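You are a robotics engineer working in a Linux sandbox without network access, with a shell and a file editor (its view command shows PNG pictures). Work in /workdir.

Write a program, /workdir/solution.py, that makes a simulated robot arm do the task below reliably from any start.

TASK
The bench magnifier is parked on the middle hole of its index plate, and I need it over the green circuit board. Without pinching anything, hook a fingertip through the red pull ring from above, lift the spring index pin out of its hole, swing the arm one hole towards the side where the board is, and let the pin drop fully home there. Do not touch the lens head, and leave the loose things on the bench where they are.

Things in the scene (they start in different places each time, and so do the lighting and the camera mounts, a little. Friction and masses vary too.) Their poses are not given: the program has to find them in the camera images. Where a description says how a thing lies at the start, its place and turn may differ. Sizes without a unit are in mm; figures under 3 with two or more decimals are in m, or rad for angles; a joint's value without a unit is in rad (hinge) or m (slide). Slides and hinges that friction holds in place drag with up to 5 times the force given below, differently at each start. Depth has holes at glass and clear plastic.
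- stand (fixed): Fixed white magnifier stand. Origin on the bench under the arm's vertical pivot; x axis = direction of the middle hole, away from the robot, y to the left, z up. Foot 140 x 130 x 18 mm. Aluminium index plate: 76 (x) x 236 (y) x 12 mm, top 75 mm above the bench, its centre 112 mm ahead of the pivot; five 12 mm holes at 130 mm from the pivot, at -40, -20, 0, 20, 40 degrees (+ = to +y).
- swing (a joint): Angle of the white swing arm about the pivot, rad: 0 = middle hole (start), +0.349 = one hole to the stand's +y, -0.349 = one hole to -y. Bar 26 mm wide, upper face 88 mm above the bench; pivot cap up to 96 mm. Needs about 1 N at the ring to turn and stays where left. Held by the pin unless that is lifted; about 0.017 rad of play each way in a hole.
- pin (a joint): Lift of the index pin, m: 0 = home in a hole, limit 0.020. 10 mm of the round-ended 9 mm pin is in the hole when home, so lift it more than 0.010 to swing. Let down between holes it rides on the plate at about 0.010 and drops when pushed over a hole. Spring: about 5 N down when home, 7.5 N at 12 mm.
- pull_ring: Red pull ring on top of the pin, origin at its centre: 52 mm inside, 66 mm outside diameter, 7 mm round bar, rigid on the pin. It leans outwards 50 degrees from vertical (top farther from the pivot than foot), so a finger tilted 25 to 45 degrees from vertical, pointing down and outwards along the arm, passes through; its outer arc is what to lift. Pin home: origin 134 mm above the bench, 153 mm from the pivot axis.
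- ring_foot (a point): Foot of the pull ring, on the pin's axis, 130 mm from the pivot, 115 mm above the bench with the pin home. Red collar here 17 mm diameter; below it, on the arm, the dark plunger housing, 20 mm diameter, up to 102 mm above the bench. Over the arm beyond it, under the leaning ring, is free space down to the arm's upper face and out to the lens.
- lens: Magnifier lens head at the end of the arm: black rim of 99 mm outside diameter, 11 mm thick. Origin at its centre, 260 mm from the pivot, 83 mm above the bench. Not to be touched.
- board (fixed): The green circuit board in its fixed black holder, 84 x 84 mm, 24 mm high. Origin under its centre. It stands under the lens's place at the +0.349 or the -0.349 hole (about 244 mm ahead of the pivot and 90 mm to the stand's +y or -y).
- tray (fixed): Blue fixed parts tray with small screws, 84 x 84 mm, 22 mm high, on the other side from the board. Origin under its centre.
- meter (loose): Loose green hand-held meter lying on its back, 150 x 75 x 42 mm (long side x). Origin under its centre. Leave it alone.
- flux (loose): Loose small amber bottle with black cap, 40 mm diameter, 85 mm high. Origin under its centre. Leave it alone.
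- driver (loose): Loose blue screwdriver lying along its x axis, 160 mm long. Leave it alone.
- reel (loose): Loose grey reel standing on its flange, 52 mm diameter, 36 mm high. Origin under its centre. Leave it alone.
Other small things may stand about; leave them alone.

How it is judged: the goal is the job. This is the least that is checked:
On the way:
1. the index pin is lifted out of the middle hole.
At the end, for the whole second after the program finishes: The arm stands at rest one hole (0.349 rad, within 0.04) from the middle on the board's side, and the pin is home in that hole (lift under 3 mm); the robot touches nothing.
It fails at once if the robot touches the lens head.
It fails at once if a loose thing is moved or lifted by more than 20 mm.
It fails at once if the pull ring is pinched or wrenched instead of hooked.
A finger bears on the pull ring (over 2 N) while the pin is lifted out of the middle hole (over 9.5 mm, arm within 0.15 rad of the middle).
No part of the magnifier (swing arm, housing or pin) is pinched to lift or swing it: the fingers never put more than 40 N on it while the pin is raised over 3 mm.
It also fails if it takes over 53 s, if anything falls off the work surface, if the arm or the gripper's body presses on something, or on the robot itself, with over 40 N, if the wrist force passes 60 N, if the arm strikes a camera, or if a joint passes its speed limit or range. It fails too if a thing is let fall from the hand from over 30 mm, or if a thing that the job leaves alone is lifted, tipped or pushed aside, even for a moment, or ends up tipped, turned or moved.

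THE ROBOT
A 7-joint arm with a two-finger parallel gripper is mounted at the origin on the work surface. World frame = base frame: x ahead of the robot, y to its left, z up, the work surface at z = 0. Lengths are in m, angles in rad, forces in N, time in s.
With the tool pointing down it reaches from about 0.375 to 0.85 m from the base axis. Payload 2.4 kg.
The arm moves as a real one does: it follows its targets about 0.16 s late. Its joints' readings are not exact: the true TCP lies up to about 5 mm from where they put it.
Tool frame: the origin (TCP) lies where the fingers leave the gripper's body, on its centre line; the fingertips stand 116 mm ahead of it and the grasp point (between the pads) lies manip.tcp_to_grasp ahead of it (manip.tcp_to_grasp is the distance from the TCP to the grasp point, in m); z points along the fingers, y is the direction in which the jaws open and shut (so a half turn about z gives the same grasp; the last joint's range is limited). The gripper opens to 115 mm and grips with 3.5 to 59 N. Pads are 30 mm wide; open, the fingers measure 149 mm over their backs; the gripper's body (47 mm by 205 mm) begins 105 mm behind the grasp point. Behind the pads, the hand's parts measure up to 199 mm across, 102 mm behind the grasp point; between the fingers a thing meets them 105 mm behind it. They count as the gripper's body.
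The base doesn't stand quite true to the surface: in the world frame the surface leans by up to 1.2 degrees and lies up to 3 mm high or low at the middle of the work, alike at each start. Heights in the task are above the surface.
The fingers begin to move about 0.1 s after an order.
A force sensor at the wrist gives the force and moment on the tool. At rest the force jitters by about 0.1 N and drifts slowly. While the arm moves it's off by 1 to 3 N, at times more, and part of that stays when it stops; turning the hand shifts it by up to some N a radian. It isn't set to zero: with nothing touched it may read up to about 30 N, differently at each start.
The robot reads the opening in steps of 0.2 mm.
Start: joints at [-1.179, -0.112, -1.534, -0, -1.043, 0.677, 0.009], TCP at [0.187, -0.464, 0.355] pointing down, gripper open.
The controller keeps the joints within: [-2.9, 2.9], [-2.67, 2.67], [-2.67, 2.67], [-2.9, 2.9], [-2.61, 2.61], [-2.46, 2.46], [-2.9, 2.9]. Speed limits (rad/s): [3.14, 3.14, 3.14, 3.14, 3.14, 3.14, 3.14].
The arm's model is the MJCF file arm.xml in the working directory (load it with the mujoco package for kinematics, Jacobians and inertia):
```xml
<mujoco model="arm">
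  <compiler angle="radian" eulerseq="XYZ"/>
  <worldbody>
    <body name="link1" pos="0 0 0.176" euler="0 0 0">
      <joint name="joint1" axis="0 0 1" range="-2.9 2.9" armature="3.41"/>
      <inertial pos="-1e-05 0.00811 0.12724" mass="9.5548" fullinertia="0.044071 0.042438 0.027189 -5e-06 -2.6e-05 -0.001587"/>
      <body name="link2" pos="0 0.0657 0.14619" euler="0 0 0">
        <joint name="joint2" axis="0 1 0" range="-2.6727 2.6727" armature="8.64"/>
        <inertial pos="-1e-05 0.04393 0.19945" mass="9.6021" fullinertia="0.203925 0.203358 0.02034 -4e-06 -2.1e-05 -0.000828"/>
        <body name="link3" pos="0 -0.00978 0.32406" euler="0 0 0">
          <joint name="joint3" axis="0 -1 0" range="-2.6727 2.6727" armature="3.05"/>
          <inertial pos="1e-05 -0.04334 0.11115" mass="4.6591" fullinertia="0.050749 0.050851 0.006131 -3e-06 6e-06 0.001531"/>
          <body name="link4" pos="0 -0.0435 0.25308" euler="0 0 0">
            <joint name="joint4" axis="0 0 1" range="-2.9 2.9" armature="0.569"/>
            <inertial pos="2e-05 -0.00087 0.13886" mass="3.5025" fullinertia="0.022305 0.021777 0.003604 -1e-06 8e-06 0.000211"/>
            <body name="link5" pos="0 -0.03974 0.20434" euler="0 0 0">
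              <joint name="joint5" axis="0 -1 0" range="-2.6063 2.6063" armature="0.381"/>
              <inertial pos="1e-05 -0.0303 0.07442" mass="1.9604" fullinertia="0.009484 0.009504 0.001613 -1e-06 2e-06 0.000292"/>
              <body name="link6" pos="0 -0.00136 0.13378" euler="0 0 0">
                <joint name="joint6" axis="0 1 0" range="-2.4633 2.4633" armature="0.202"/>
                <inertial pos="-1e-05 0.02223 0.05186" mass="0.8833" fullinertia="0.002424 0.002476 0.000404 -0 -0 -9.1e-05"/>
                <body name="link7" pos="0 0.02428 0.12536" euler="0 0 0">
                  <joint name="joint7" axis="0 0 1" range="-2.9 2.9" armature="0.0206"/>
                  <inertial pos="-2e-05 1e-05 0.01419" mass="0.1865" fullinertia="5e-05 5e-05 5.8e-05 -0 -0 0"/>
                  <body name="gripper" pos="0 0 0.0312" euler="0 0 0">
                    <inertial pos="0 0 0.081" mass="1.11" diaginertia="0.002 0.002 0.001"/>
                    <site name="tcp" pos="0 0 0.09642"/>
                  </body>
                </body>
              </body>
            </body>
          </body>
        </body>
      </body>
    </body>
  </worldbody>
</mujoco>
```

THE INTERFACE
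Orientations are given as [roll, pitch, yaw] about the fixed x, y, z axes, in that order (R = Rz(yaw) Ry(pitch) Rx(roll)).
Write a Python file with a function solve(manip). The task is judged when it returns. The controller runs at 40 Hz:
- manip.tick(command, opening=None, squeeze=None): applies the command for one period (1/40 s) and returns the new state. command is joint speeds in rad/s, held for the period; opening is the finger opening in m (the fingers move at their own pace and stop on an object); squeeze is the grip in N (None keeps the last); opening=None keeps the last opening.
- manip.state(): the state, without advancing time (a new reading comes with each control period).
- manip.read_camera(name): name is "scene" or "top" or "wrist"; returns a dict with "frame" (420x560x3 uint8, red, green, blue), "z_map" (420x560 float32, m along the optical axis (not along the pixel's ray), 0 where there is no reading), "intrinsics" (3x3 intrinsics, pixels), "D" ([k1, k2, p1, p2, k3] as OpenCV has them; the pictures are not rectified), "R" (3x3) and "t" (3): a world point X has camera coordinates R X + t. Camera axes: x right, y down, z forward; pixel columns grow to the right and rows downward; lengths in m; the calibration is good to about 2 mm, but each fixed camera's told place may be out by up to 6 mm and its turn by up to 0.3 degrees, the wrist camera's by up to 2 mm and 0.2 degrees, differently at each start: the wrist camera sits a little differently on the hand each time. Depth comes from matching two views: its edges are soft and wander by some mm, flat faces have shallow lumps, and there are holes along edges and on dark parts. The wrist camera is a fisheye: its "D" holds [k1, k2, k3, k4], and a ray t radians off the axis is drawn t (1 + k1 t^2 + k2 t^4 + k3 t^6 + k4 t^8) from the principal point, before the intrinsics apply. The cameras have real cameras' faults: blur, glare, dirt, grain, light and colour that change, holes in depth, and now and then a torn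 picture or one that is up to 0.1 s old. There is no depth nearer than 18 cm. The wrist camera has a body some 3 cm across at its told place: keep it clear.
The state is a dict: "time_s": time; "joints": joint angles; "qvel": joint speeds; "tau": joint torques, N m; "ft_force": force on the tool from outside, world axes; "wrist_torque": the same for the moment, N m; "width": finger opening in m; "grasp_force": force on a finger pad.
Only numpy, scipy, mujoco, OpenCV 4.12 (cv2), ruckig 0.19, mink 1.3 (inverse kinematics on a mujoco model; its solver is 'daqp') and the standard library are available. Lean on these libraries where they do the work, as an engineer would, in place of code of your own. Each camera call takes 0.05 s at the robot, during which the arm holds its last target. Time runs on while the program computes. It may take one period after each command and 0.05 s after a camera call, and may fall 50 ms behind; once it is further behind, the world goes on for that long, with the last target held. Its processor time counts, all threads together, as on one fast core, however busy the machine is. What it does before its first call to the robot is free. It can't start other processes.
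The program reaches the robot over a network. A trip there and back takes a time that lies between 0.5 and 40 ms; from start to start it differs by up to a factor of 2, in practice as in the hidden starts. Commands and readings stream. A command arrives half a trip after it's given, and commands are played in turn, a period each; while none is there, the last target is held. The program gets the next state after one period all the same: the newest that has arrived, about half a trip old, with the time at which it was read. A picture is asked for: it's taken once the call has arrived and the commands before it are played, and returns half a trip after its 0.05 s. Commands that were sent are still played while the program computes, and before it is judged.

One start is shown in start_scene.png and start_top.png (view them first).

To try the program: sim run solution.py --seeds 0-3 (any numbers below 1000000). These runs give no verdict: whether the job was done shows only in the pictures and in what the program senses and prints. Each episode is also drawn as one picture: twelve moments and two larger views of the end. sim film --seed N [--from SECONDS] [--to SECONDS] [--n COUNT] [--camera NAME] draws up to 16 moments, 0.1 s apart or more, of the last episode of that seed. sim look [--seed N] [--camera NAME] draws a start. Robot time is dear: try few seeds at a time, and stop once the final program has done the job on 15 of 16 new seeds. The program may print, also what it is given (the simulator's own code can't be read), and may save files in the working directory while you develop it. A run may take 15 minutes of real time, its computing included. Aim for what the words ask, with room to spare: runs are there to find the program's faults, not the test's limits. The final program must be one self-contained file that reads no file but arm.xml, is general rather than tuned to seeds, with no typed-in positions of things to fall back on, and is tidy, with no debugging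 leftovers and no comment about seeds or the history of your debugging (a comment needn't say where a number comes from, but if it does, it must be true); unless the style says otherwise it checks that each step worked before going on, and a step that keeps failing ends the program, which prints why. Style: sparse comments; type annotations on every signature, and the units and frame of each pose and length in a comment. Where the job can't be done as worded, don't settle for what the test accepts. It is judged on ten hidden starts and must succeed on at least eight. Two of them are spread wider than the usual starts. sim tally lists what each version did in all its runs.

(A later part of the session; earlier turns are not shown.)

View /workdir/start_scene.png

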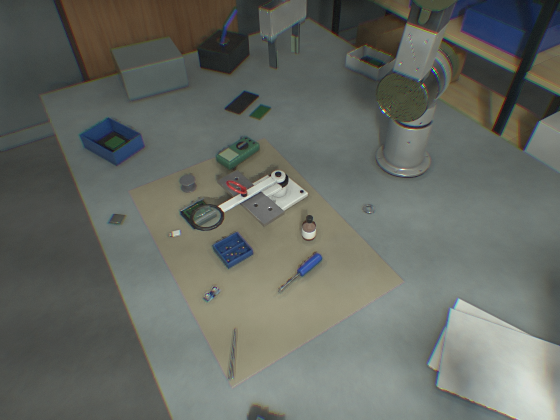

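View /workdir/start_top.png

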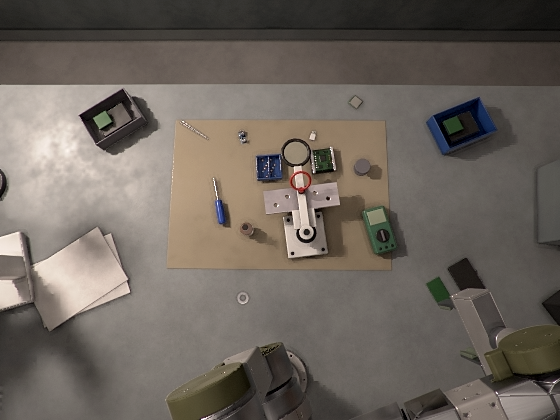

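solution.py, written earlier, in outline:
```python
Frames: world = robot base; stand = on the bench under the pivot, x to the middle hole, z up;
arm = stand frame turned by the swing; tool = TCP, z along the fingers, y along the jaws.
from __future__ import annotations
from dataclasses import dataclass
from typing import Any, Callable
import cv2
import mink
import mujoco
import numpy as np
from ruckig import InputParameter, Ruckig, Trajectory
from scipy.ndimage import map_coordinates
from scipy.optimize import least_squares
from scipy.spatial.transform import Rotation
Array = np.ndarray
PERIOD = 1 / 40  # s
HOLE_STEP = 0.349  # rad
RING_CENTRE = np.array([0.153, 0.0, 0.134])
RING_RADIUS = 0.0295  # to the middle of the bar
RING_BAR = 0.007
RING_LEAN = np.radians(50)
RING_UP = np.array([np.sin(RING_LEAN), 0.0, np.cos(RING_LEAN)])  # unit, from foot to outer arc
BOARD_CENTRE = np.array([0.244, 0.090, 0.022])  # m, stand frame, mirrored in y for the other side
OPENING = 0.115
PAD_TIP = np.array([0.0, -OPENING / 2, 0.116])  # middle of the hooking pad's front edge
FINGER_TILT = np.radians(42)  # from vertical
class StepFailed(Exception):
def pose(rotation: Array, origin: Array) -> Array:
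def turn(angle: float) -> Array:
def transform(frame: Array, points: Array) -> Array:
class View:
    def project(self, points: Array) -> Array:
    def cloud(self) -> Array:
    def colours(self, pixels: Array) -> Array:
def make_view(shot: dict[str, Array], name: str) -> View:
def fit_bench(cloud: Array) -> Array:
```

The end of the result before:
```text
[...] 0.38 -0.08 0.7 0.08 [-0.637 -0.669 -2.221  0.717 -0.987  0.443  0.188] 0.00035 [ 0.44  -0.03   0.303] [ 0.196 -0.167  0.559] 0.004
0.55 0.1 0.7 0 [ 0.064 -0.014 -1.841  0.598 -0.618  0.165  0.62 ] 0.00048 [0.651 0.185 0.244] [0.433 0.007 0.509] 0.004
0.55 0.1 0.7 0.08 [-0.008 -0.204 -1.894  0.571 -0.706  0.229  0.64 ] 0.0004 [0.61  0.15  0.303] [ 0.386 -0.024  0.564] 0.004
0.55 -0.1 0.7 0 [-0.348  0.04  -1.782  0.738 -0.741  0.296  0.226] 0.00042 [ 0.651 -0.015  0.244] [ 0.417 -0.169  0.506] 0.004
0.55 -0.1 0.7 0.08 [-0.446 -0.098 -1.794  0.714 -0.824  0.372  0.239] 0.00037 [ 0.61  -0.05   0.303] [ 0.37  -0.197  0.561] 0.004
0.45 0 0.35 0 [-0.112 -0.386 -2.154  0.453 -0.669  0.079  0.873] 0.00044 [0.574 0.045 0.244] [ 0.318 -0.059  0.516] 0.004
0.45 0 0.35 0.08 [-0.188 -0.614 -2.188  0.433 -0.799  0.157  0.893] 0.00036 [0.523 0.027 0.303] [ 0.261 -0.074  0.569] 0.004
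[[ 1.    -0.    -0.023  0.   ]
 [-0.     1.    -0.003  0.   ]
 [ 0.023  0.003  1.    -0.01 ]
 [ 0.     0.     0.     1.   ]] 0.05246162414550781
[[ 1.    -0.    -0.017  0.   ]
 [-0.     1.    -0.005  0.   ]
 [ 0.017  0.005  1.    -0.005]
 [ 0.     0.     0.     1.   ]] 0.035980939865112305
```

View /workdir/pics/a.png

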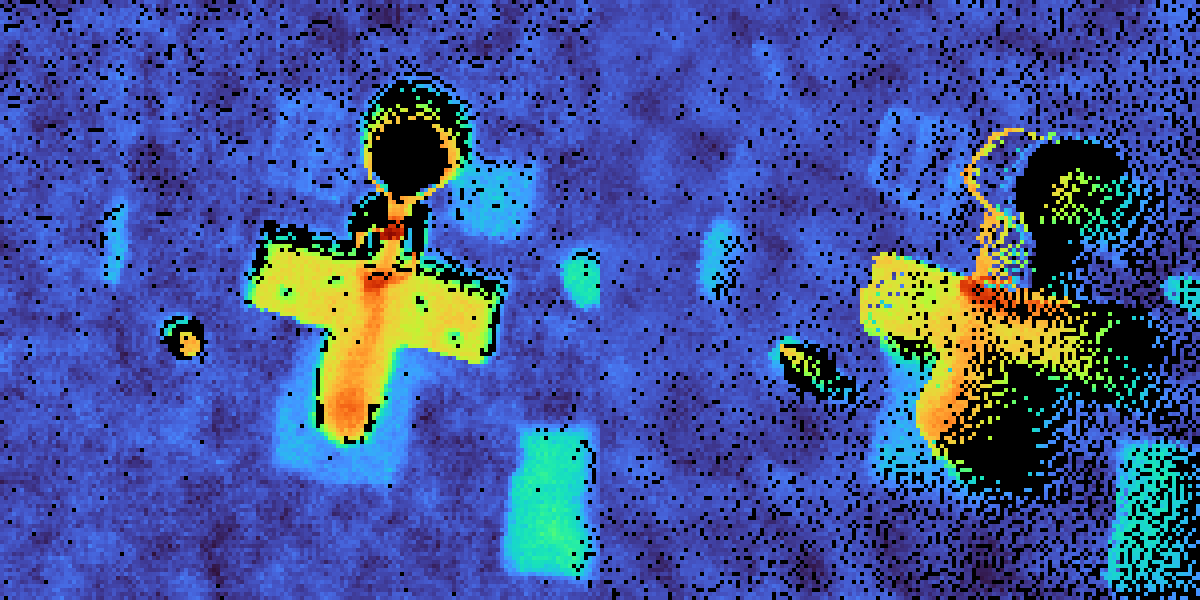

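```bash
cd /workdir; cat >> solution.py <<'E'


def find_stand(cloud: Array, bench: Array) -> Array:
    """Pose (world, m) of the stand, by matching its raised outline to a height map."""
    cell, half, corner, shape = 0.004, 60, np.array([0.05, -0.65]), (275, 325)
    points = transform(np.linalg.inv(bench), cloud)
    index = np.round((points[:, :2] - corner) / cell).astype(int)
    inside = ((index >= 0) & (index < shape)).all(axis=1)
    raised = np.zeros(shape, np.float32)
    heights = points[inside, 2]
    raised[tuple(index[inside].T)] = np.where((heights > 0.055) & (heights < 0.105), 1.0, -1.0 * (heights < 0.04))
    gx, gy = (np.mgrid[-half:half + 1, -half:half + 1] * cell)
    best = (-np.inf, 0.0, (0, 0))
    for yaw in np.radians(np.arange(-75, 76, 3)):
        x, y = np.cos(yaw) * gx + np.sin(yaw) * gy, np.cos(yaw) * gy - np.sin(yaw) * gx
        distance = stand_outline(x, y)
        template = np.where(distance < 0, 1.0, -1.0 * ((distance < 0.02) & (np.abs(y) > 0.04)))
        scores = cv2.matchTemplate(raised, (template / np.abs(template).sum()).astype(np.float32), cv2.TM_CCORR)
        _, score, _, (column, row) = cv2.minMaxLoc(scores)
        best = max(best, (score, yaw, (row, column)))
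    score, yaw, place = best
    if score < 0.4:
        raise StepFailed(f"the stand is not in the picture (match {score:.2f})")
    stand = turn(yaw)
    stand[:2, 3] = corner + (np.array(place) + half) * cell
    print("stand", score, yaw, stand[:2, 3])
    return bench @ stand


def find_board_side(view: View, stand: Array) -> int:
    """+1 if the green board is on the stand's +y side and the blue tray opposite, -1 if the reverse."""
    grid = np.mgrid[-0.025:0.0251:0.0025, -0.025:0.0251:0.0025, 0:1].reshape(3, -1).T
    greenness = {}
    for side in (1, -1):
        _, green, blue = view.colours(view.project(transform(stand, BOARD_CENTRE * [1, side, 1] + grid))).T
        greenness[side] = np.nanmedian((green - blue) / (green + blue + 10))
    print("green", greenness)
    lead = greenness[1] - greenness[-1]
    if not abs(lead) > 0.08:
        raise StepFailed("the board cannot be told from the tray")
    return int(np.sign(lead))


class Robot:
    """The arm's motions and senses. Poses are tool poses in the world, m."""

    def __init__(self, manip: Any) -> None:
        model = mujoco.MjModel.from_xml_path("arm.xml")
        self.config = mink.Configuration(model)
        self.reach = mink.FrameTask("tcp", "site", position_cost=1.0, orientation_cost=0.3)
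        self.posture = mink.PostureTask(model, cost=1e-3 * np.array([0.1, 1, 2, 2, 1, 1, 0.1]))
        self.limits = [mink.ConfigurationLimit(model, min_distance_from_limits=0.1)]
        self.manip = manip
        self.state = manip.state()
        self.target = np.array(self.state["joints"], float)

    def tool_pose(self, joints: Array) -> Array:
        self.config.update(joints)
        return self.config.get_transform_frame_to_world("tcp", "site").as_matrix()

    def solve_joints(self, goal: Array, seed: Array, rounds: int) -> Array:
        """Joints (rad) near the seed that put the tool at the goal."""
        self.config.update(seed)
        self.posture.set_target(seed)
        self.reach.set_target(mink.SE3.from_matrix(goal))
        for _ in range(rounds):
            step = mink.solve_ik(self.config, [self.reach, self.posture], 1.0, "daqp",
                                 damping=1e-2 if rounds > 5 else 1e-6, limits=self.limits)
            self.config.integrate_inplace(step, 1.0)
        if np.linalg.norm(self.reach.compute_error(self.config)) > 0.002:
            raise StepFailed("a pose is out of the arm's reach")
        return self.config.q

    def step(self, joints: Array) -> None:
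        speeds = np.clip((joints - self.target) / PERIOD, -2.0, 2.0)
        self.target = self.target + speeds * PERIOD
        self.state = self.manip.tick(speeds, opening=OPENING)

    def wait(self, seconds: float) -> None:
        for _ in range(round(seconds / PERIOD)):
            self.step(self.target)

    def move_joints(self, goal: Array) -> None:
        start = self.target
        for share in profile(np.abs(goal - start).max(), 1.0, 2.0):
            self.step(start + share * (goal - start))

    def look(self, name: str) -> View:
        return make_view(self.manip.read_camera(name), name)


def profile(length: float, speed: float, acceleration: float) -> Array:
    """Share (0 to 1) of a jerk-limited move done after each period; any one unit of length."""
    move = InputParameter(1)
    move.target_position = [max(length, 1e-6)]
    move.max_velocity, move.max_acceleration, move.max_jerk = [speed], [acceleration], [8 * acceleration]
    trajectory = Trajectory(1)
    Ruckig(1).calculate(move, trajectory)
    times = np.arange(1, np.ceil(trajectory.duration / PERIOD) + 1) * PERIOD
    return np.array([trajectory.at_time(t)[0][0] for t in times]) / move.target_position[0]
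E
cat > dev/log.py <<'E'

import pickle as _pk, time as _tm, os as _os
class _Log:
    def __init__(s,m): s.m=m; s.ticks=[]; s.shots=[]; s.tcp_to_grasp=m.tcp_to_grasp
    def state(s): return s.m.state()
    def tick(s,c,opening=None,squeeze=None):
        st=s.m.tick(c,opening=opening,squeeze=squeeze); s.ticks.append((np.array(c),st)); return st
    def read_camera(s,n):
        c=s.m.read_camera(n); s.shots.append((n,len(s.ticks),c,s.m.state())); return c
_solve=solve
def solve(manip):
    l=_Log(manip)
    try: _solve(l)
    finally:
        k=0
        while _os.path.exists('data/run%03d.pkl'%k): k+=1
        f='data/run%03d_%d.pkl'%(k,int(abs(l.shots[0][2]['t'][0])*1e6)%100000)
        open('data/run%03d.pkl'%k,'w').close()
        _pk.dump((l.ticks,l.shots),open(f,'wb')); print('saved',f)
E
cat > dev/lookonly.txt <<'E'

def solve(manip):
    r=Robot(manip)
    v=r.look('top'); r.look('scene'); c=v.cloud(); B=fit_bench(c); S=find_stand(c,B); side=find_board_side(v,S)
    yaw=np.arctan2(S[1,0],S[0,0])+side*HOLE_STEP/2
    f=1 if yaw>0 else -1
    t=FINGER_TILT
    z=np.array([np.sin(t),0,-np.cos(t)]);y=f*np.array([np.cos(t),0,np.sin(t)]);R=np.column_stack([np.cross(y,z),y,z])
    tip=PAD_TIP*[1,f,1]
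    down=np.diag([-1.,1,-1])
    q=r.solve_joints(S@pose(down,[0.075,0,0.33]),np.array([0,-0.1,-1.5,0,-1.3,0.4,0]),60); print(q)
    r.move_joints(q); r.wait(.5); r.look('wrist'); r.look('wrist'); print(r.state['joints']-r.target)
    q=np.array([0,-0.25,-1.9,0,-1.2,-0.5,f*1.57])
    for back in (0.09,0.04):
        q=r.solve_joints(S@pose(R,RING_CENTRE-z*back-R@tip),q,60); print(q)
        r.move_joints(q); r.wait(.6); r.look('wrist'); r.look('wrist');print(r.state['joints']-r.target)
    r.look('scene'); r.look('top')
E
cat solution.py dev/lookonly.txt dev/log.py > dev/t.py; sim run dev/t.py --seeds 1-3
```

```text
seed 1: ran (8.33 s, 0.13 s of it while the program computed)
  peaks (forces smoothed over 0.04 s; joint_speed as a share of its limit): {'wrist_N': 1.45, 'joint_speed': 0.32}
  printed:
    stand 0.7312840223312378 0.20943951023931956 [ 0.458 -0.002]
    green {1: np.float32(-0.1631241), -1: np.float32(0.11342691)}
    [ 0.02317609  0.02094479 -1.40916856  0.00797902 -1.25025147  0.44034097
     -0.18522706]
    [-1.26825583e-03 -5.71580289e-03  9.06078118e-05 -1.86102046e-03
      2.92629855e-03  3.64003062e-04  6.88928751e-05]
    [-0.20931473 -0.49289714 -1.98424789  0.34789877 -1.38840453 -0.41822466
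      1.05759113]
    [-4.30651230e-06 -5.15048893e-03  4.20708019e-04 -1.62516796e-03
      2.59023912e-03  3.72663554e-04 -1.57793610e-05]
    [-0.16851139 -0.37428503 -1.97851377  0.34705515 -1.29929985 -0.44913775
      1.05748631]
    [-1.82514625e-04 -6.08453208e-03 -1.60809751e-05 -6.33218817e-04
      2.62401365e-03  6.07036429e-05  1.22953288e-04]
    saved data/run000_14860.pkl
seed 2: ran (8.16 s, 0.12 s of it while the program computed)
  peaks (forces smoothed over 0.04 s; joint_speed as a share of its limit): {'wrist_N': 1.42, 'joint_speed': 0.32}
  printed:
    stand 0.7699553370475769 -0.20943951023931956 [ 0.434 -0.034]
    green {1: np.float32(-0.17373437), -1: np.float32(0.23338874)}
    [-0.0973419  -0.04534568 -1.46348449  0.00610323 -1.27985024  0.41825992
      0.11294925]
    [-1.22277500e-03 -5.69358494e-03  1.30627124e-04 -1.84290865e-03
      2.90937913e-03  3.12537107e-04 -1.08101243e-05]
    [ 0.06626999 -0.58286431 -2.0439527  -0.2236567  -1.41863688 -0.46586024
     -1.23127699]
    [-2.42131057e-04 -5.17492894e-03  3.48096966e-04 -1.31536434e-03
      2.49627756e-03  3.40698612e-04  3.52742589e-05]
    [ 0.03747633 -0.46138309 -2.04279357 -0.22102512 -1.32489383 -0.49582137
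     -1.23322579]
    [-1.20493335e-04 -5.97182220e-03 -1.08460885e-03 -1.82439498e-03
      2.68900684e-03  1.79242414e-04 -2.29071490e-05]
    saved data/run002_30713.pkl
seed 3: ran (8.76 s, 0.13 s of it while the program computed)
  peaks (forces smoothed over 0.04 s; joint_speed as a share of its limit): {'wrist_N': 1.45, 'joint_speed': 0.32}
  printed:
    stand 0.7675567865371704 0.0 [ 0.43  -0.134]
    green {1: np.float32(-0.2453533), -1: np.float32(0.1471447)}
    [-0.25603105 -0.00344633 -1.43642121  0.0037302  -1.26017179  0.42720991
     -0.25555777]
    [-1.30216728e-03 -5.76246944e-03  1.32243239e-04 -2.20512049e-03
      2.87322672e-03  3.75495882e-04  4.76213444e-05]
    [-0.57163289 -0.50252164 -2.00039789  0.44796775 -1.41057514 -0.38913842
     -2.2559206 ]
    [-1.16452136e-04 -5.48536740e-03  3.62306828e-04 -1.68712757e-03
      2.59842731e-03  3.26901701e-04 -5.05854464e-05]
    [-0.51723568 -0.38723131 -1.99792875  0.44694532 -1.32016498 -0.42396445
     -2.25563895]
    [-0.00021089 -0.00615068 -0.00075321 -0.00044127  0.00240752  0.00023604
     -0.00034821]
    saved data/run001_7836.pkl
seed 1 drawn, picture: /workdir/pics/film_4_1.png
seed 2 drawn, picture: /workdir/pics/film_4_2.png
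seed 3 drawn, picture: /workdir/pics/film_4_3.png
3 run
```

```bash
cd /workdir; cat > dev/show.py <<'E'
import sys; sys.path.insert(0,'.')
from solution import *
import pickle,glob
np.set_printoptions(precision=4,suppress=True,linewidth=150)
def load(k): return pickle.load(open(glob.glob('data/run%03d_*.pkl'%k)[0],'rb'))
m=mujoco.MjModel.from_xml_path('arm.xml');d=mujoco.MjData(m)
def fk(q):
    d.qpos[:]=q;mujoco.mj_kinematics(m,d);return pose(d.site_xmat[0].reshape(3,3),d.site_xpos[0])
E
python - <<'E'
import sys; sys.path.insert(0,'dev')
from show import *
rows=[]
for k in range(3):
    t,s=load(k)
    rows.append(np.hstack([s[i][2]['frame'][...,::-1] for i in (2,4,6)]))
    for i in range(2,8):
        c=s[i][2];X=np.linalg.inv(fk(s[i][3]['joints']))@np.linalg.inv(pose(c['R'],c['t']));print(k,i,X[:3,3],Rotation.from_matrix(X[:3,:3]).as_rotvec(),s[i][3]['ft_force'])
cv2.imwrite('pics/a.png',np.vstack(rows))
E
```

View /workdir/pics/a.png

View /workdir/pics/film_4_2.png

```text
0 2 [-0.0652 -0.0026 -0.0775] [-0.1682  0.168  -1.5627] [ 2.337  -6.2969 -4.396 ]
0 3 [-0.0652 -0.0026 -0.0776] [-0.1681  0.168  -1.5628] [ 2.1807 -6.2372 -4.3526]
0 4 [-0.0652 -0.0024 -0.0775] [-0.1682  0.168  -1.563 ] [-0.1404 -9.8452 -4.2806]
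0 5 [-0.0653 -0.0025 -0.0775] [-0.1681  0.1681 -1.5628] [ 0.0031 -9.9514 -4.1995]
0 6 [-0.0652 -0.0024 -0.0776] [-0.1682  0.1679 -1.5629] [-0.1968 -9.9566 -4.4926]
0 7 [-0.0652 -0.0024 -0.0776] [-0.1682  0.168  -1.563 ] [-0.2225 -9.8545 -4.5532]
1 2 [-0.0652 -0.0026 -0.0776] [-0.1682  0.168  -1.5627] [ 3.8827 -0.1708  0.3783]
1 3 [-0.0652 -0.0026 -0.0776] [-0.1682  0.168  -1.5627] [ 3.7233 -0.2148 -0.2568]
1 4 [-0.0652 -0.0025 -0.0775] [-0.1682  0.168  -1.563 ] [ 4.0683 -0.6227 -0.435 ]
1 5 [-0.0652 -0.0025 -0.0775] [-0.1682  0.168  -1.563 ] [ 4.0467 -0.7937 -0.4579]
1 6 [-0.0652 -0.0024 -0.0775] [-0.1682  0.1681 -1.5628] [ 3.7478 -1.2642 -0.593 ]
1 7 [-0.0653 -0.0023 -0.0776] [-0.1683  0.1676 -1.5629] [ 3.4366 -1.3316 -0.4774]
2 2 [-0.0652 -0.0026 -0.0775] [-0.1681  0.168  -1.5627] [ -0.4655  -3.0613 -14.6963]
2 3 [-0.0652 -0.0026 -0.0776] [-0.1681  0.168  -1.5627] [ -0.3761  -2.8419 -14.8159]
2 4 [-0.0652 -0.0025 -0.0776] [-0.1682  0.168  -1.5629] [ -1.3648  -2.4876 -15.2067]
2 5 [-0.0652 -0.0025 -0.0775] [-0.1681  0.168  -1.5629] [ -1.365   -2.5665 -15.1174]
2 6 [-0.0652 -0.0025 -0.0776] [-0.1682  0.1681 -1.5629] [ -1.7287  -2.6672 -15.1843]
2 7 [-0.0652 -0.0025 -0.0776] [-0.1681  0.1682 -1.5629] [ -1.3215  -2.4872 -15.4392]
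```

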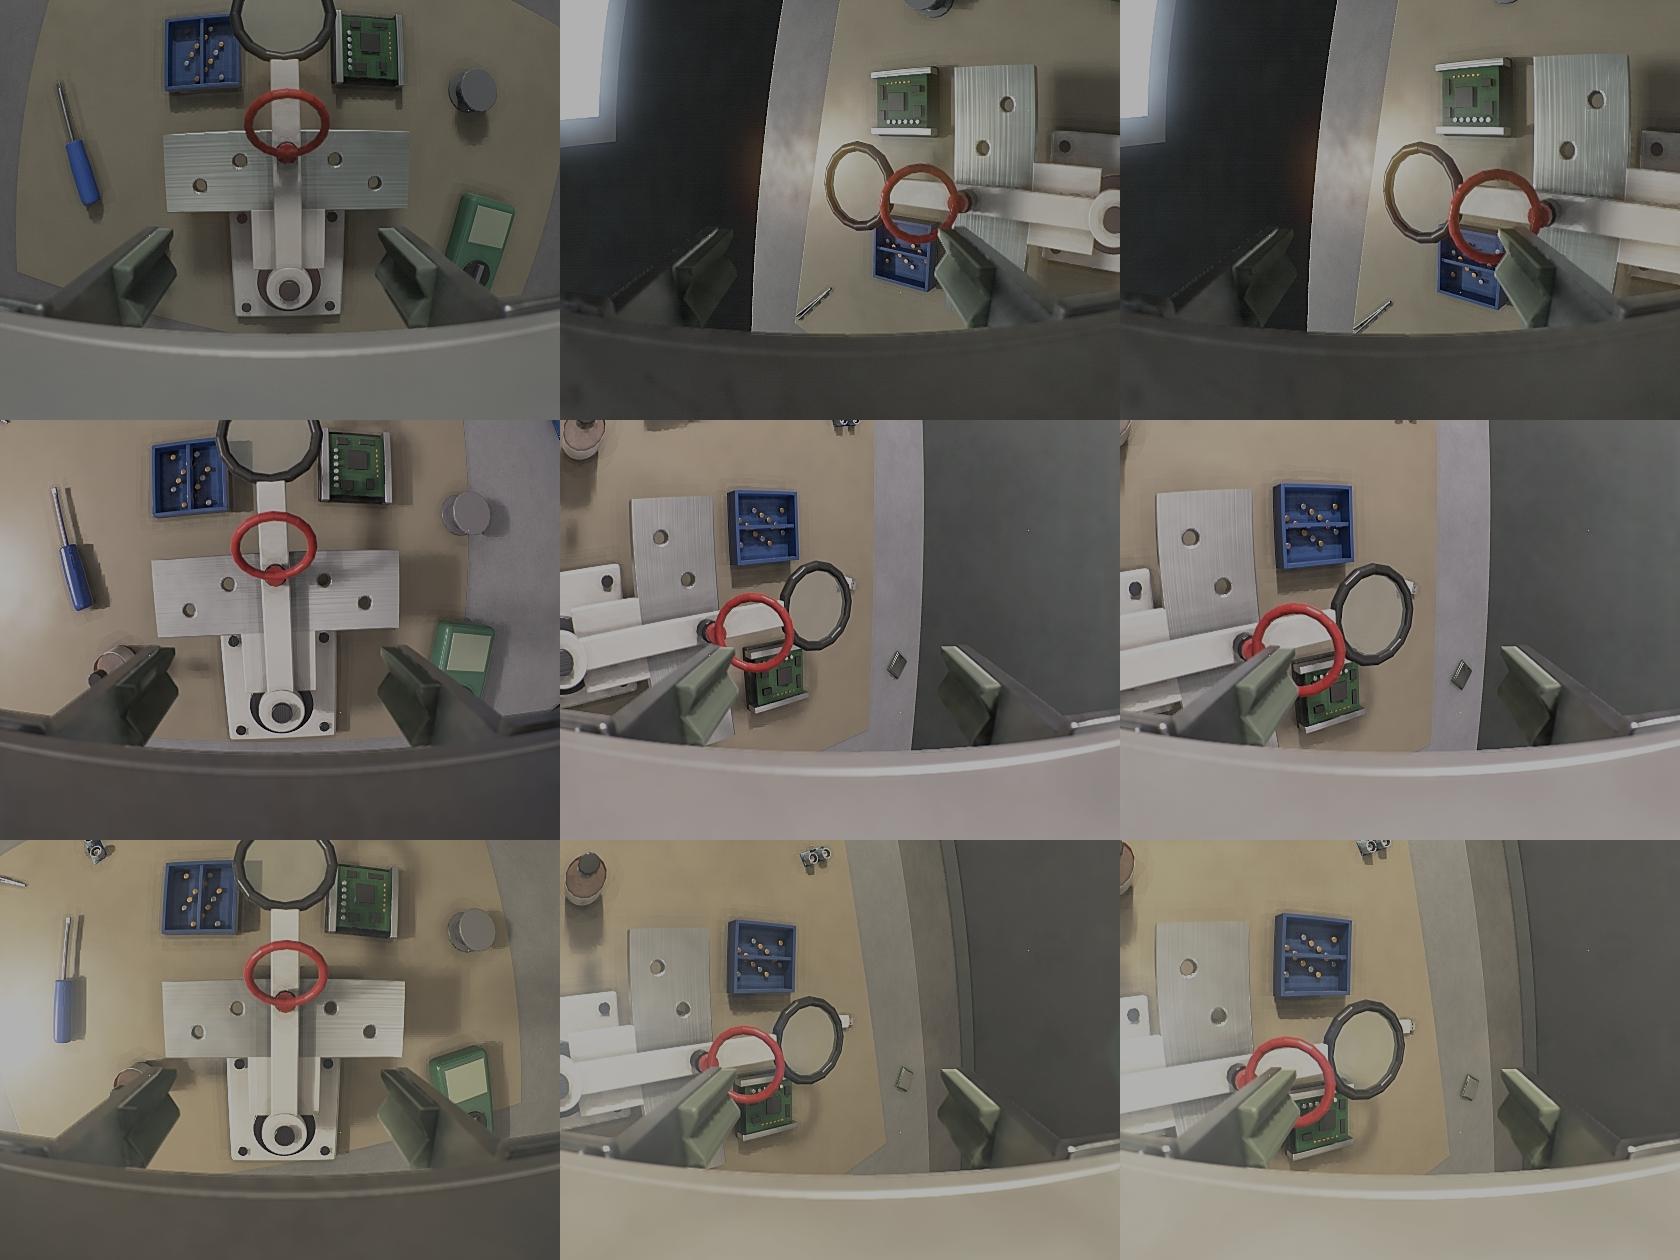

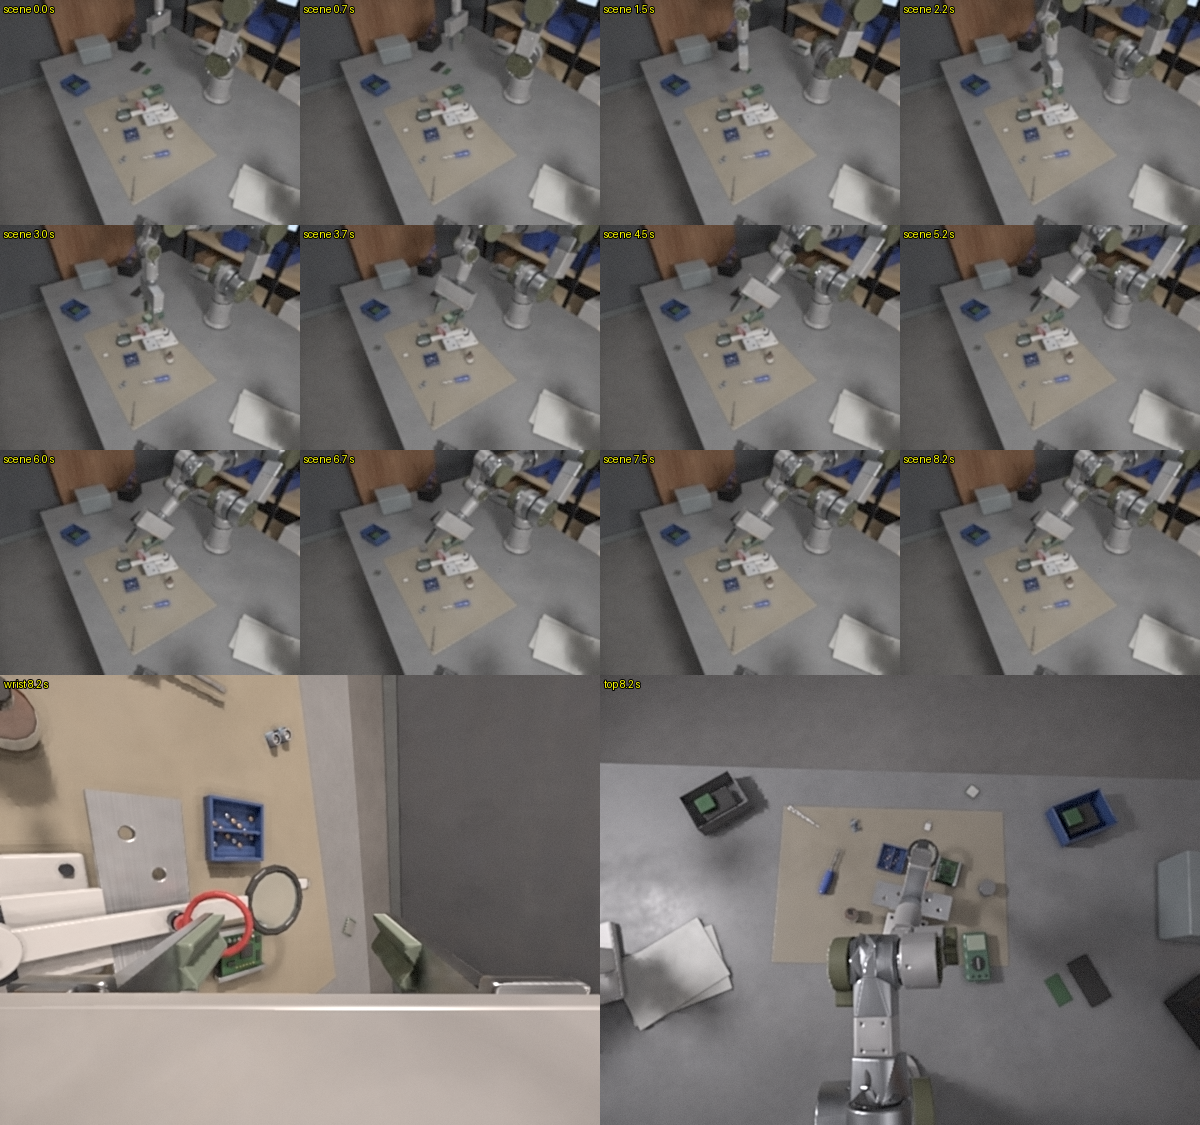

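```bash
cd /workdir; cat > dev/fit.txt <<'E'

LENS_CENTRE = np.array([0.260, 0.0, 0.083])
LENS_RADIUS = 0.0435  # to the middle of the rim
LENS_BAR = 0.011

def redness(rgb: Array) -> Array:
    return (rgb[..., 0] - rgb[..., 1:].max(axis=-1)) / (rgb[..., 0] + 20)
def redness2(rgb: Array) -> Array:
    return (rgb[..., 0] - rgb[..., 1:].max(axis=-1)) / 100


def darkness(rgb: Array) -> Array:
    return -0.5 * np.log(rgb.mean(axis=-1) + 20)


def trace_hoop(view: View, points: Array, bar: float, feature: Callable[[Array], Array],
               search: float) -> tuple[Array, Array, Array]:
    """Find a closed hoop of round bar (m thick) within search (m) of its expected world points (m).

    Returns, per point, the pixel in the middle of the bar, the hoop's normal there, and whether it was seen.
    """
    pixels = view.project(points)
    tangents = np.roll(pixels, -1, axis=0) - np.roll(pixels, 1, axis=0)
    normals = tangents[:, ::-1] * [1, -1] / np.linalg.norm(tangents, axis=1, keepdims=True)
    scale = view.matrix[0, 0] / np.linalg.norm(transform(view.from_world, points.mean(axis=0)))  # px per m
    offsets = np.arange(-search * scale, search * scale, 0.25)

    def across(shift: float) -> Array:
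        return feature(view.colours(pixels[:, None] + (offsets + shift)[:, None] * normals[:, None]))

    half = bar * scale / 2
    edges = np.nan_to_num([across(sign * (half - 1.5)) - across(sign * (half + 1.5)) for sign in (-1, 1)])
    best = (edges.sum(axis=0) + edges.min(axis=0)).argmax(axis=1)
    seen = edges.min(axis=0)[np.arange(len(points)), best] > 0.08
    return pixels + offsets[best, None] * normals, normals, seen


def fit_magnifier(view: View, arm: Array, lift: float, doubt: Array) -> tuple[Array, float]:
    angles = np.linspace(0, 2 * np.pi, 64, endpoint=False)[:, None]
    sideways = np.sin(angles) * [0, 1, 0]
    ring = RING_CENTRE + RING_RADIUS * (np.cos(angles) * RING_UP + sideways)
    rim = LENS_CENTRE + LENS_RADIUS * (np.cos(angles) * [1, 0, 0] + sideways)

    def frame(change: Array) -> Array:
        return arm @ pose(np.eye(3), change[:3]) @ turn(change[3])

    def hoops(change: Array) -> Array:
        return transform(frame(change), np.vstack([ring + [0, 0, lift + change[4]], rim]))

    def misfit(change: Array) -> Array:
        return np.sum((view.project(hoops(change)) - found) * normals, axis=1)

    change = np.zeros(5)
    for search in (0.018, 0.006, 0.003):
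        ring_points, rim_points = np.split(hoops(change), 2)
        found, normals, seen = map(np.concatenate, zip(trace_hoop(view, ring_points, RING_BAR, redness, search),
                                                       trace_hoop(view, rim_points, LENS_BAR, darkness, search)))
        change = least_squares(lambda c: np.concatenate([misfit(c)[seen], c / doubt]), change,
                               x_scale=doubt, loss="cauchy" , f_scale=1.0).x
    good = seen & (np.abs(misfit(change)) < 1.5)
    global DBG; DBG=(found,seen,good,view.project(hoops(change)),misfit(change),change)
    return frame(change), lift + change[4]
E
cat > dev/t_fit.py <<'E'
import sys,time; sys.path.insert(0,'dev')
from show import *
exec(open('dev/fit.txt').read())
if len(sys.argv)>1: redness=redness2
rows=[]
for k in range(3):
    t,s=load(k)
    v=make_view(s[0][2],'top');c=v.cloud();S=find_stand(c,fit_bench(c));row=[]
    for i in range(2,8):
        v=make_view(s[i][2],'wrist');t0=time.time()
        S,l=fit_magnifier(v,S,0,np.array([.01,.01,.01,.1,1e-5]))
        f,seen,good,p,r,ch=DBG
        c=transform(np.linalg.inv(S),v.cloud());pl=c[(abs(c[:,0]-.112)<.025)&(abs(abs(c[:,1])-.07)<.035)&(abs(c[:,2]-.075)<.02),2]
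        print(k,i,transform(S,RING_CENTRE)*1e3,'yaw %.2f'%np.degrees(np.arctan2(S[1,0],S[0,0])),good[:64].sum(),good[64:].sum(),'rms %.2f %.2f mean %.2f %.2f'%(r[:64][good[:64]].std(),r[64:][good[64:]].std(),r[:64][good[:64]].mean(),r[64:][good[64:]].mean()),'plate %.1f'%(np.median(pl)*1e3),'%.2fs'%(time.time()-t0))
        if i%2==0:
            im=cv2.resize(s[i][2]['frame'][...,::-1],None,fx=2.5,fy=2.5,interpolation=cv2.INTER_CUBIC)
            for a,b,g,se in zip(f,p,good,seen):
                if se: cv2.circle(im,tuple(np.round((a+.5)*2.5-.5).astype(int)),2,(0,255,0) if g else (255,0,255),-1)
                cv2.circle(im,tuple(np.round((b+.5)*2.5-.5).astype(int)),1,(255,255,0),-1)
            cx,cy=np.clip((p.mean(0)*2.5).astype(int),230,800);row.append(im[cy-230:cy+230,cx-230:cx+230])
    rows.append(np.hstack(row))
cv2.imwrite('pics/a.png',np.vstack(rows))
E
python dev/t_fit.py 1; python dev/t_fit.py
```

View /workdir/pics/a.png

```text
stand 0.7312840223312378 0.20943951023931956 [ 0.458 -0.002]
0 2 [601.7785  17.5933 139.1402] yaw 13.25 60 29 rms 0.26 0.43 mean -0.05 0.06 plate 74.8 0.09s
0 3 [601.7586  17.5841 139.0246] yaw 13.22 59 29 rms 0.24 0.43 mean 0.03 -0.02 plate 74.9 0.06s
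0 4 [603.5277  18.6754 138.8536] yaw 13.07 57 53 rms 0.28 0.38 mean -0.06 0.03 plate 76.0 0.04s
0 5 [603.6132  18.6945 138.7735] yaw 13.08 57 53 rms 0.29 0.38 mean -0.06 0.04 plate 76.2 0.04s
0 6 [603.1378  18.1045 139.3474] yaw 13.06 50 53 rms 0.34 0.41 mean -0.14 0.03 plate 75.6 0.04s
0 7 [603.1278  18.0826 139.35  ] yaw 13.07 50 54 rms 0.33 0.44 mean -0.13 0.02 plate 75.4 0.06s
stand 0.7675567865371704 0.0 [ 0.43  -0.134]
1 2 [ 572.1434 -133.6776  137.9689] yaw 2.43 61 23 rms 0.23 0.39 mean -0.08 0.00 plate 76.2 0.09s
1 3 [ 572.1495 -133.7504  137.9705] yaw 2.45 61 23 rms 0.25 0.41 mean -0.08 -0.02 plate 76.2 0.05s
1 4 [ 573.6051 -134.4485  139.7384] yaw 2.25 58 58 rms 0.35 0.32 mean -0.15 0.11 plate 76.3 0.05s
1 5 [ 573.6173 -134.4959  139.7261] yaw 2.28 58 58 rms 0.36 0.32 mean -0.17 0.12 plate 76.4 0.04s
1 6 [ 573.1543 -134.5838  140.207 ] yaw 2.30 47 56 rms 0.33 0.35 mean -0.11 0.04 plate 75.6 0.05s
1 7 [ 573.1477 -134.5821  140.1918] yaw 2.28 47 55 rms 0.34 0.34 mean -0.12 0.04 plate 75.6 0.04s
stand 0.7699553370475769 -0.20943951023931956 [ 0.434 -0.034]
2 2 [565.732  -71.4055 137.4441] yaw -12.50 61 26 rms 0.32 0.30 mean -0.03 -0.04 plate 74.7 0.09s
2 3 [565.7361 -71.4164 137.2947] yaw -12.53 61 26 rms 0.27 0.34 mean 0.00 -0.09 plate 74.9 0.10s
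2 4 [568.7228 -73.4596 138.0614] yaw -12.70 52 59 rms 0.31 0.40 mean -0.10 0.12 plate 75.1 0.05s
2 5 [568.7407 -73.5301 137.9533] yaw -12.65 52 59 rms 0.31 0.36 mean -0.11 0.10 plate 75.4 0.05s
2 6 [568.3693 -73.5436 138.5343] yaw -12.65 46 56 rms 0.42 0.31 mean 0.00 0.03 plate 74.8 0.05s
2 7 [568.4132 -73.5638 138.4506] yaw -12.65 45 56 rms 0.33 0.30 mean -0.03 0.03 plate 74.8 0.05s
stand 0.7312840223312378 0.20943951023931956 [ 0.458 -0.002]
0 2 [601.6217  17.5785 139.4762] yaw 13.22 60 29 rms 0.29 0.42 mean -0.07 -0.03 plate 74.4 0.12s
0 3 [601.6477  17.5791 138.9769] yaw 13.20 59 29 rms 0.24 0.42 mean -0.01 -0.06 plate 75.0 0.16s
0 4 [603.1565  18.5624 139.4182] yaw 13.02 56 53 rms 0.40 0.39 mean -0.01 -0.05 plate 75.5 0.14s
0 5 [603.2438  18.5841 139.3089] yaw 13.03 56 54 rms 0.40 0.43 mean -0.02 -0.08 plate 75.7 0.17s
0 6 [603.0104  18.1083 139.6226] yaw 13.03 47 53 rms 0.37 0.40 mean 0.02 -0.05 plate 75.3 0.11s
0 7 [602.9014  18.0362 139.8265] yaw 13.03 47 54 rms 0.41 0.41 mean 0.01 -0.06 plate 75.0 0.06s
stand 0.7675567865371704 0.0 [ 0.43  -0.134]
1 2 [ 572.3029 -134.0183  137.2983] yaw 2.61 60 23 rms 0.27 0.40 mean -0.10 0.04 plate 76.9 0.08s
1 3 [ 572.3197 -134.0162  137.1597] yaw 2.59 60 23 rms 0.23 0.51 mean -0.11 0.01 plate 77.0 0.08s
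1 4 [ 573.5656 -134.543   139.7086] yaw 2.29 58 58 rms 0.43 0.31 mean -0.24 0.12 plate 76.3 0.08s
1 5 [ 573.5337 -134.5607  139.7488] yaw 2.31 57 58 rms 0.43 0.33 mean -0.24 0.13 plate 76.4 0.08s
1 6 [ 573.4152 -134.7561  139.8299] yaw 2.34 46 56 rms 0.43 0.37 mean -0.27 0.10 plate 76.0 0.07s
1 7 [ 573.3923 -134.7687  139.8598] yaw 2.35 46 56 rms 0.44 0.35 mean -0.25 0.09 plate 76.0 0.08s
stand 0.7699553370475769 -0.20943951023931956 [ 0.434 -0.034]
2 2 [565.8871 -71.5956 136.6805] yaw -12.42 60 26 rms 0.26 0.31 mean -0.10 0.05 plate 75.5 0.07s
2 3 [565.9115 -71.5936 136.2713] yaw -12.47 60 25 rms 0.23 0.36 mean -0.05 -0.02 plate 75.9 0.04s
2 4 [568.6303 -73.5772 138.0956] yaw -12.61 52 59 rms 0.39 0.41 mean -0.14 0.11 plate 75.1 0.04s
2 5 [568.6949 -73.6405 137.9705] yaw -12.59 52 59 rms 0.40 0.37 mean -0.17 0.11 plate 75.4 0.04s
2 6 [568.5414 -73.7289 138.2848] yaw -12.60 44 56 rms 0.33 0.31 mean -0.04 0.07 plate 75.0 0.05s
2 7 [568.5976 -73.7636 138.1941] yaw -12.60 44 56 rms 0.33 0.32 mean -0.04 0.06 plate 75.0 0.05s
```

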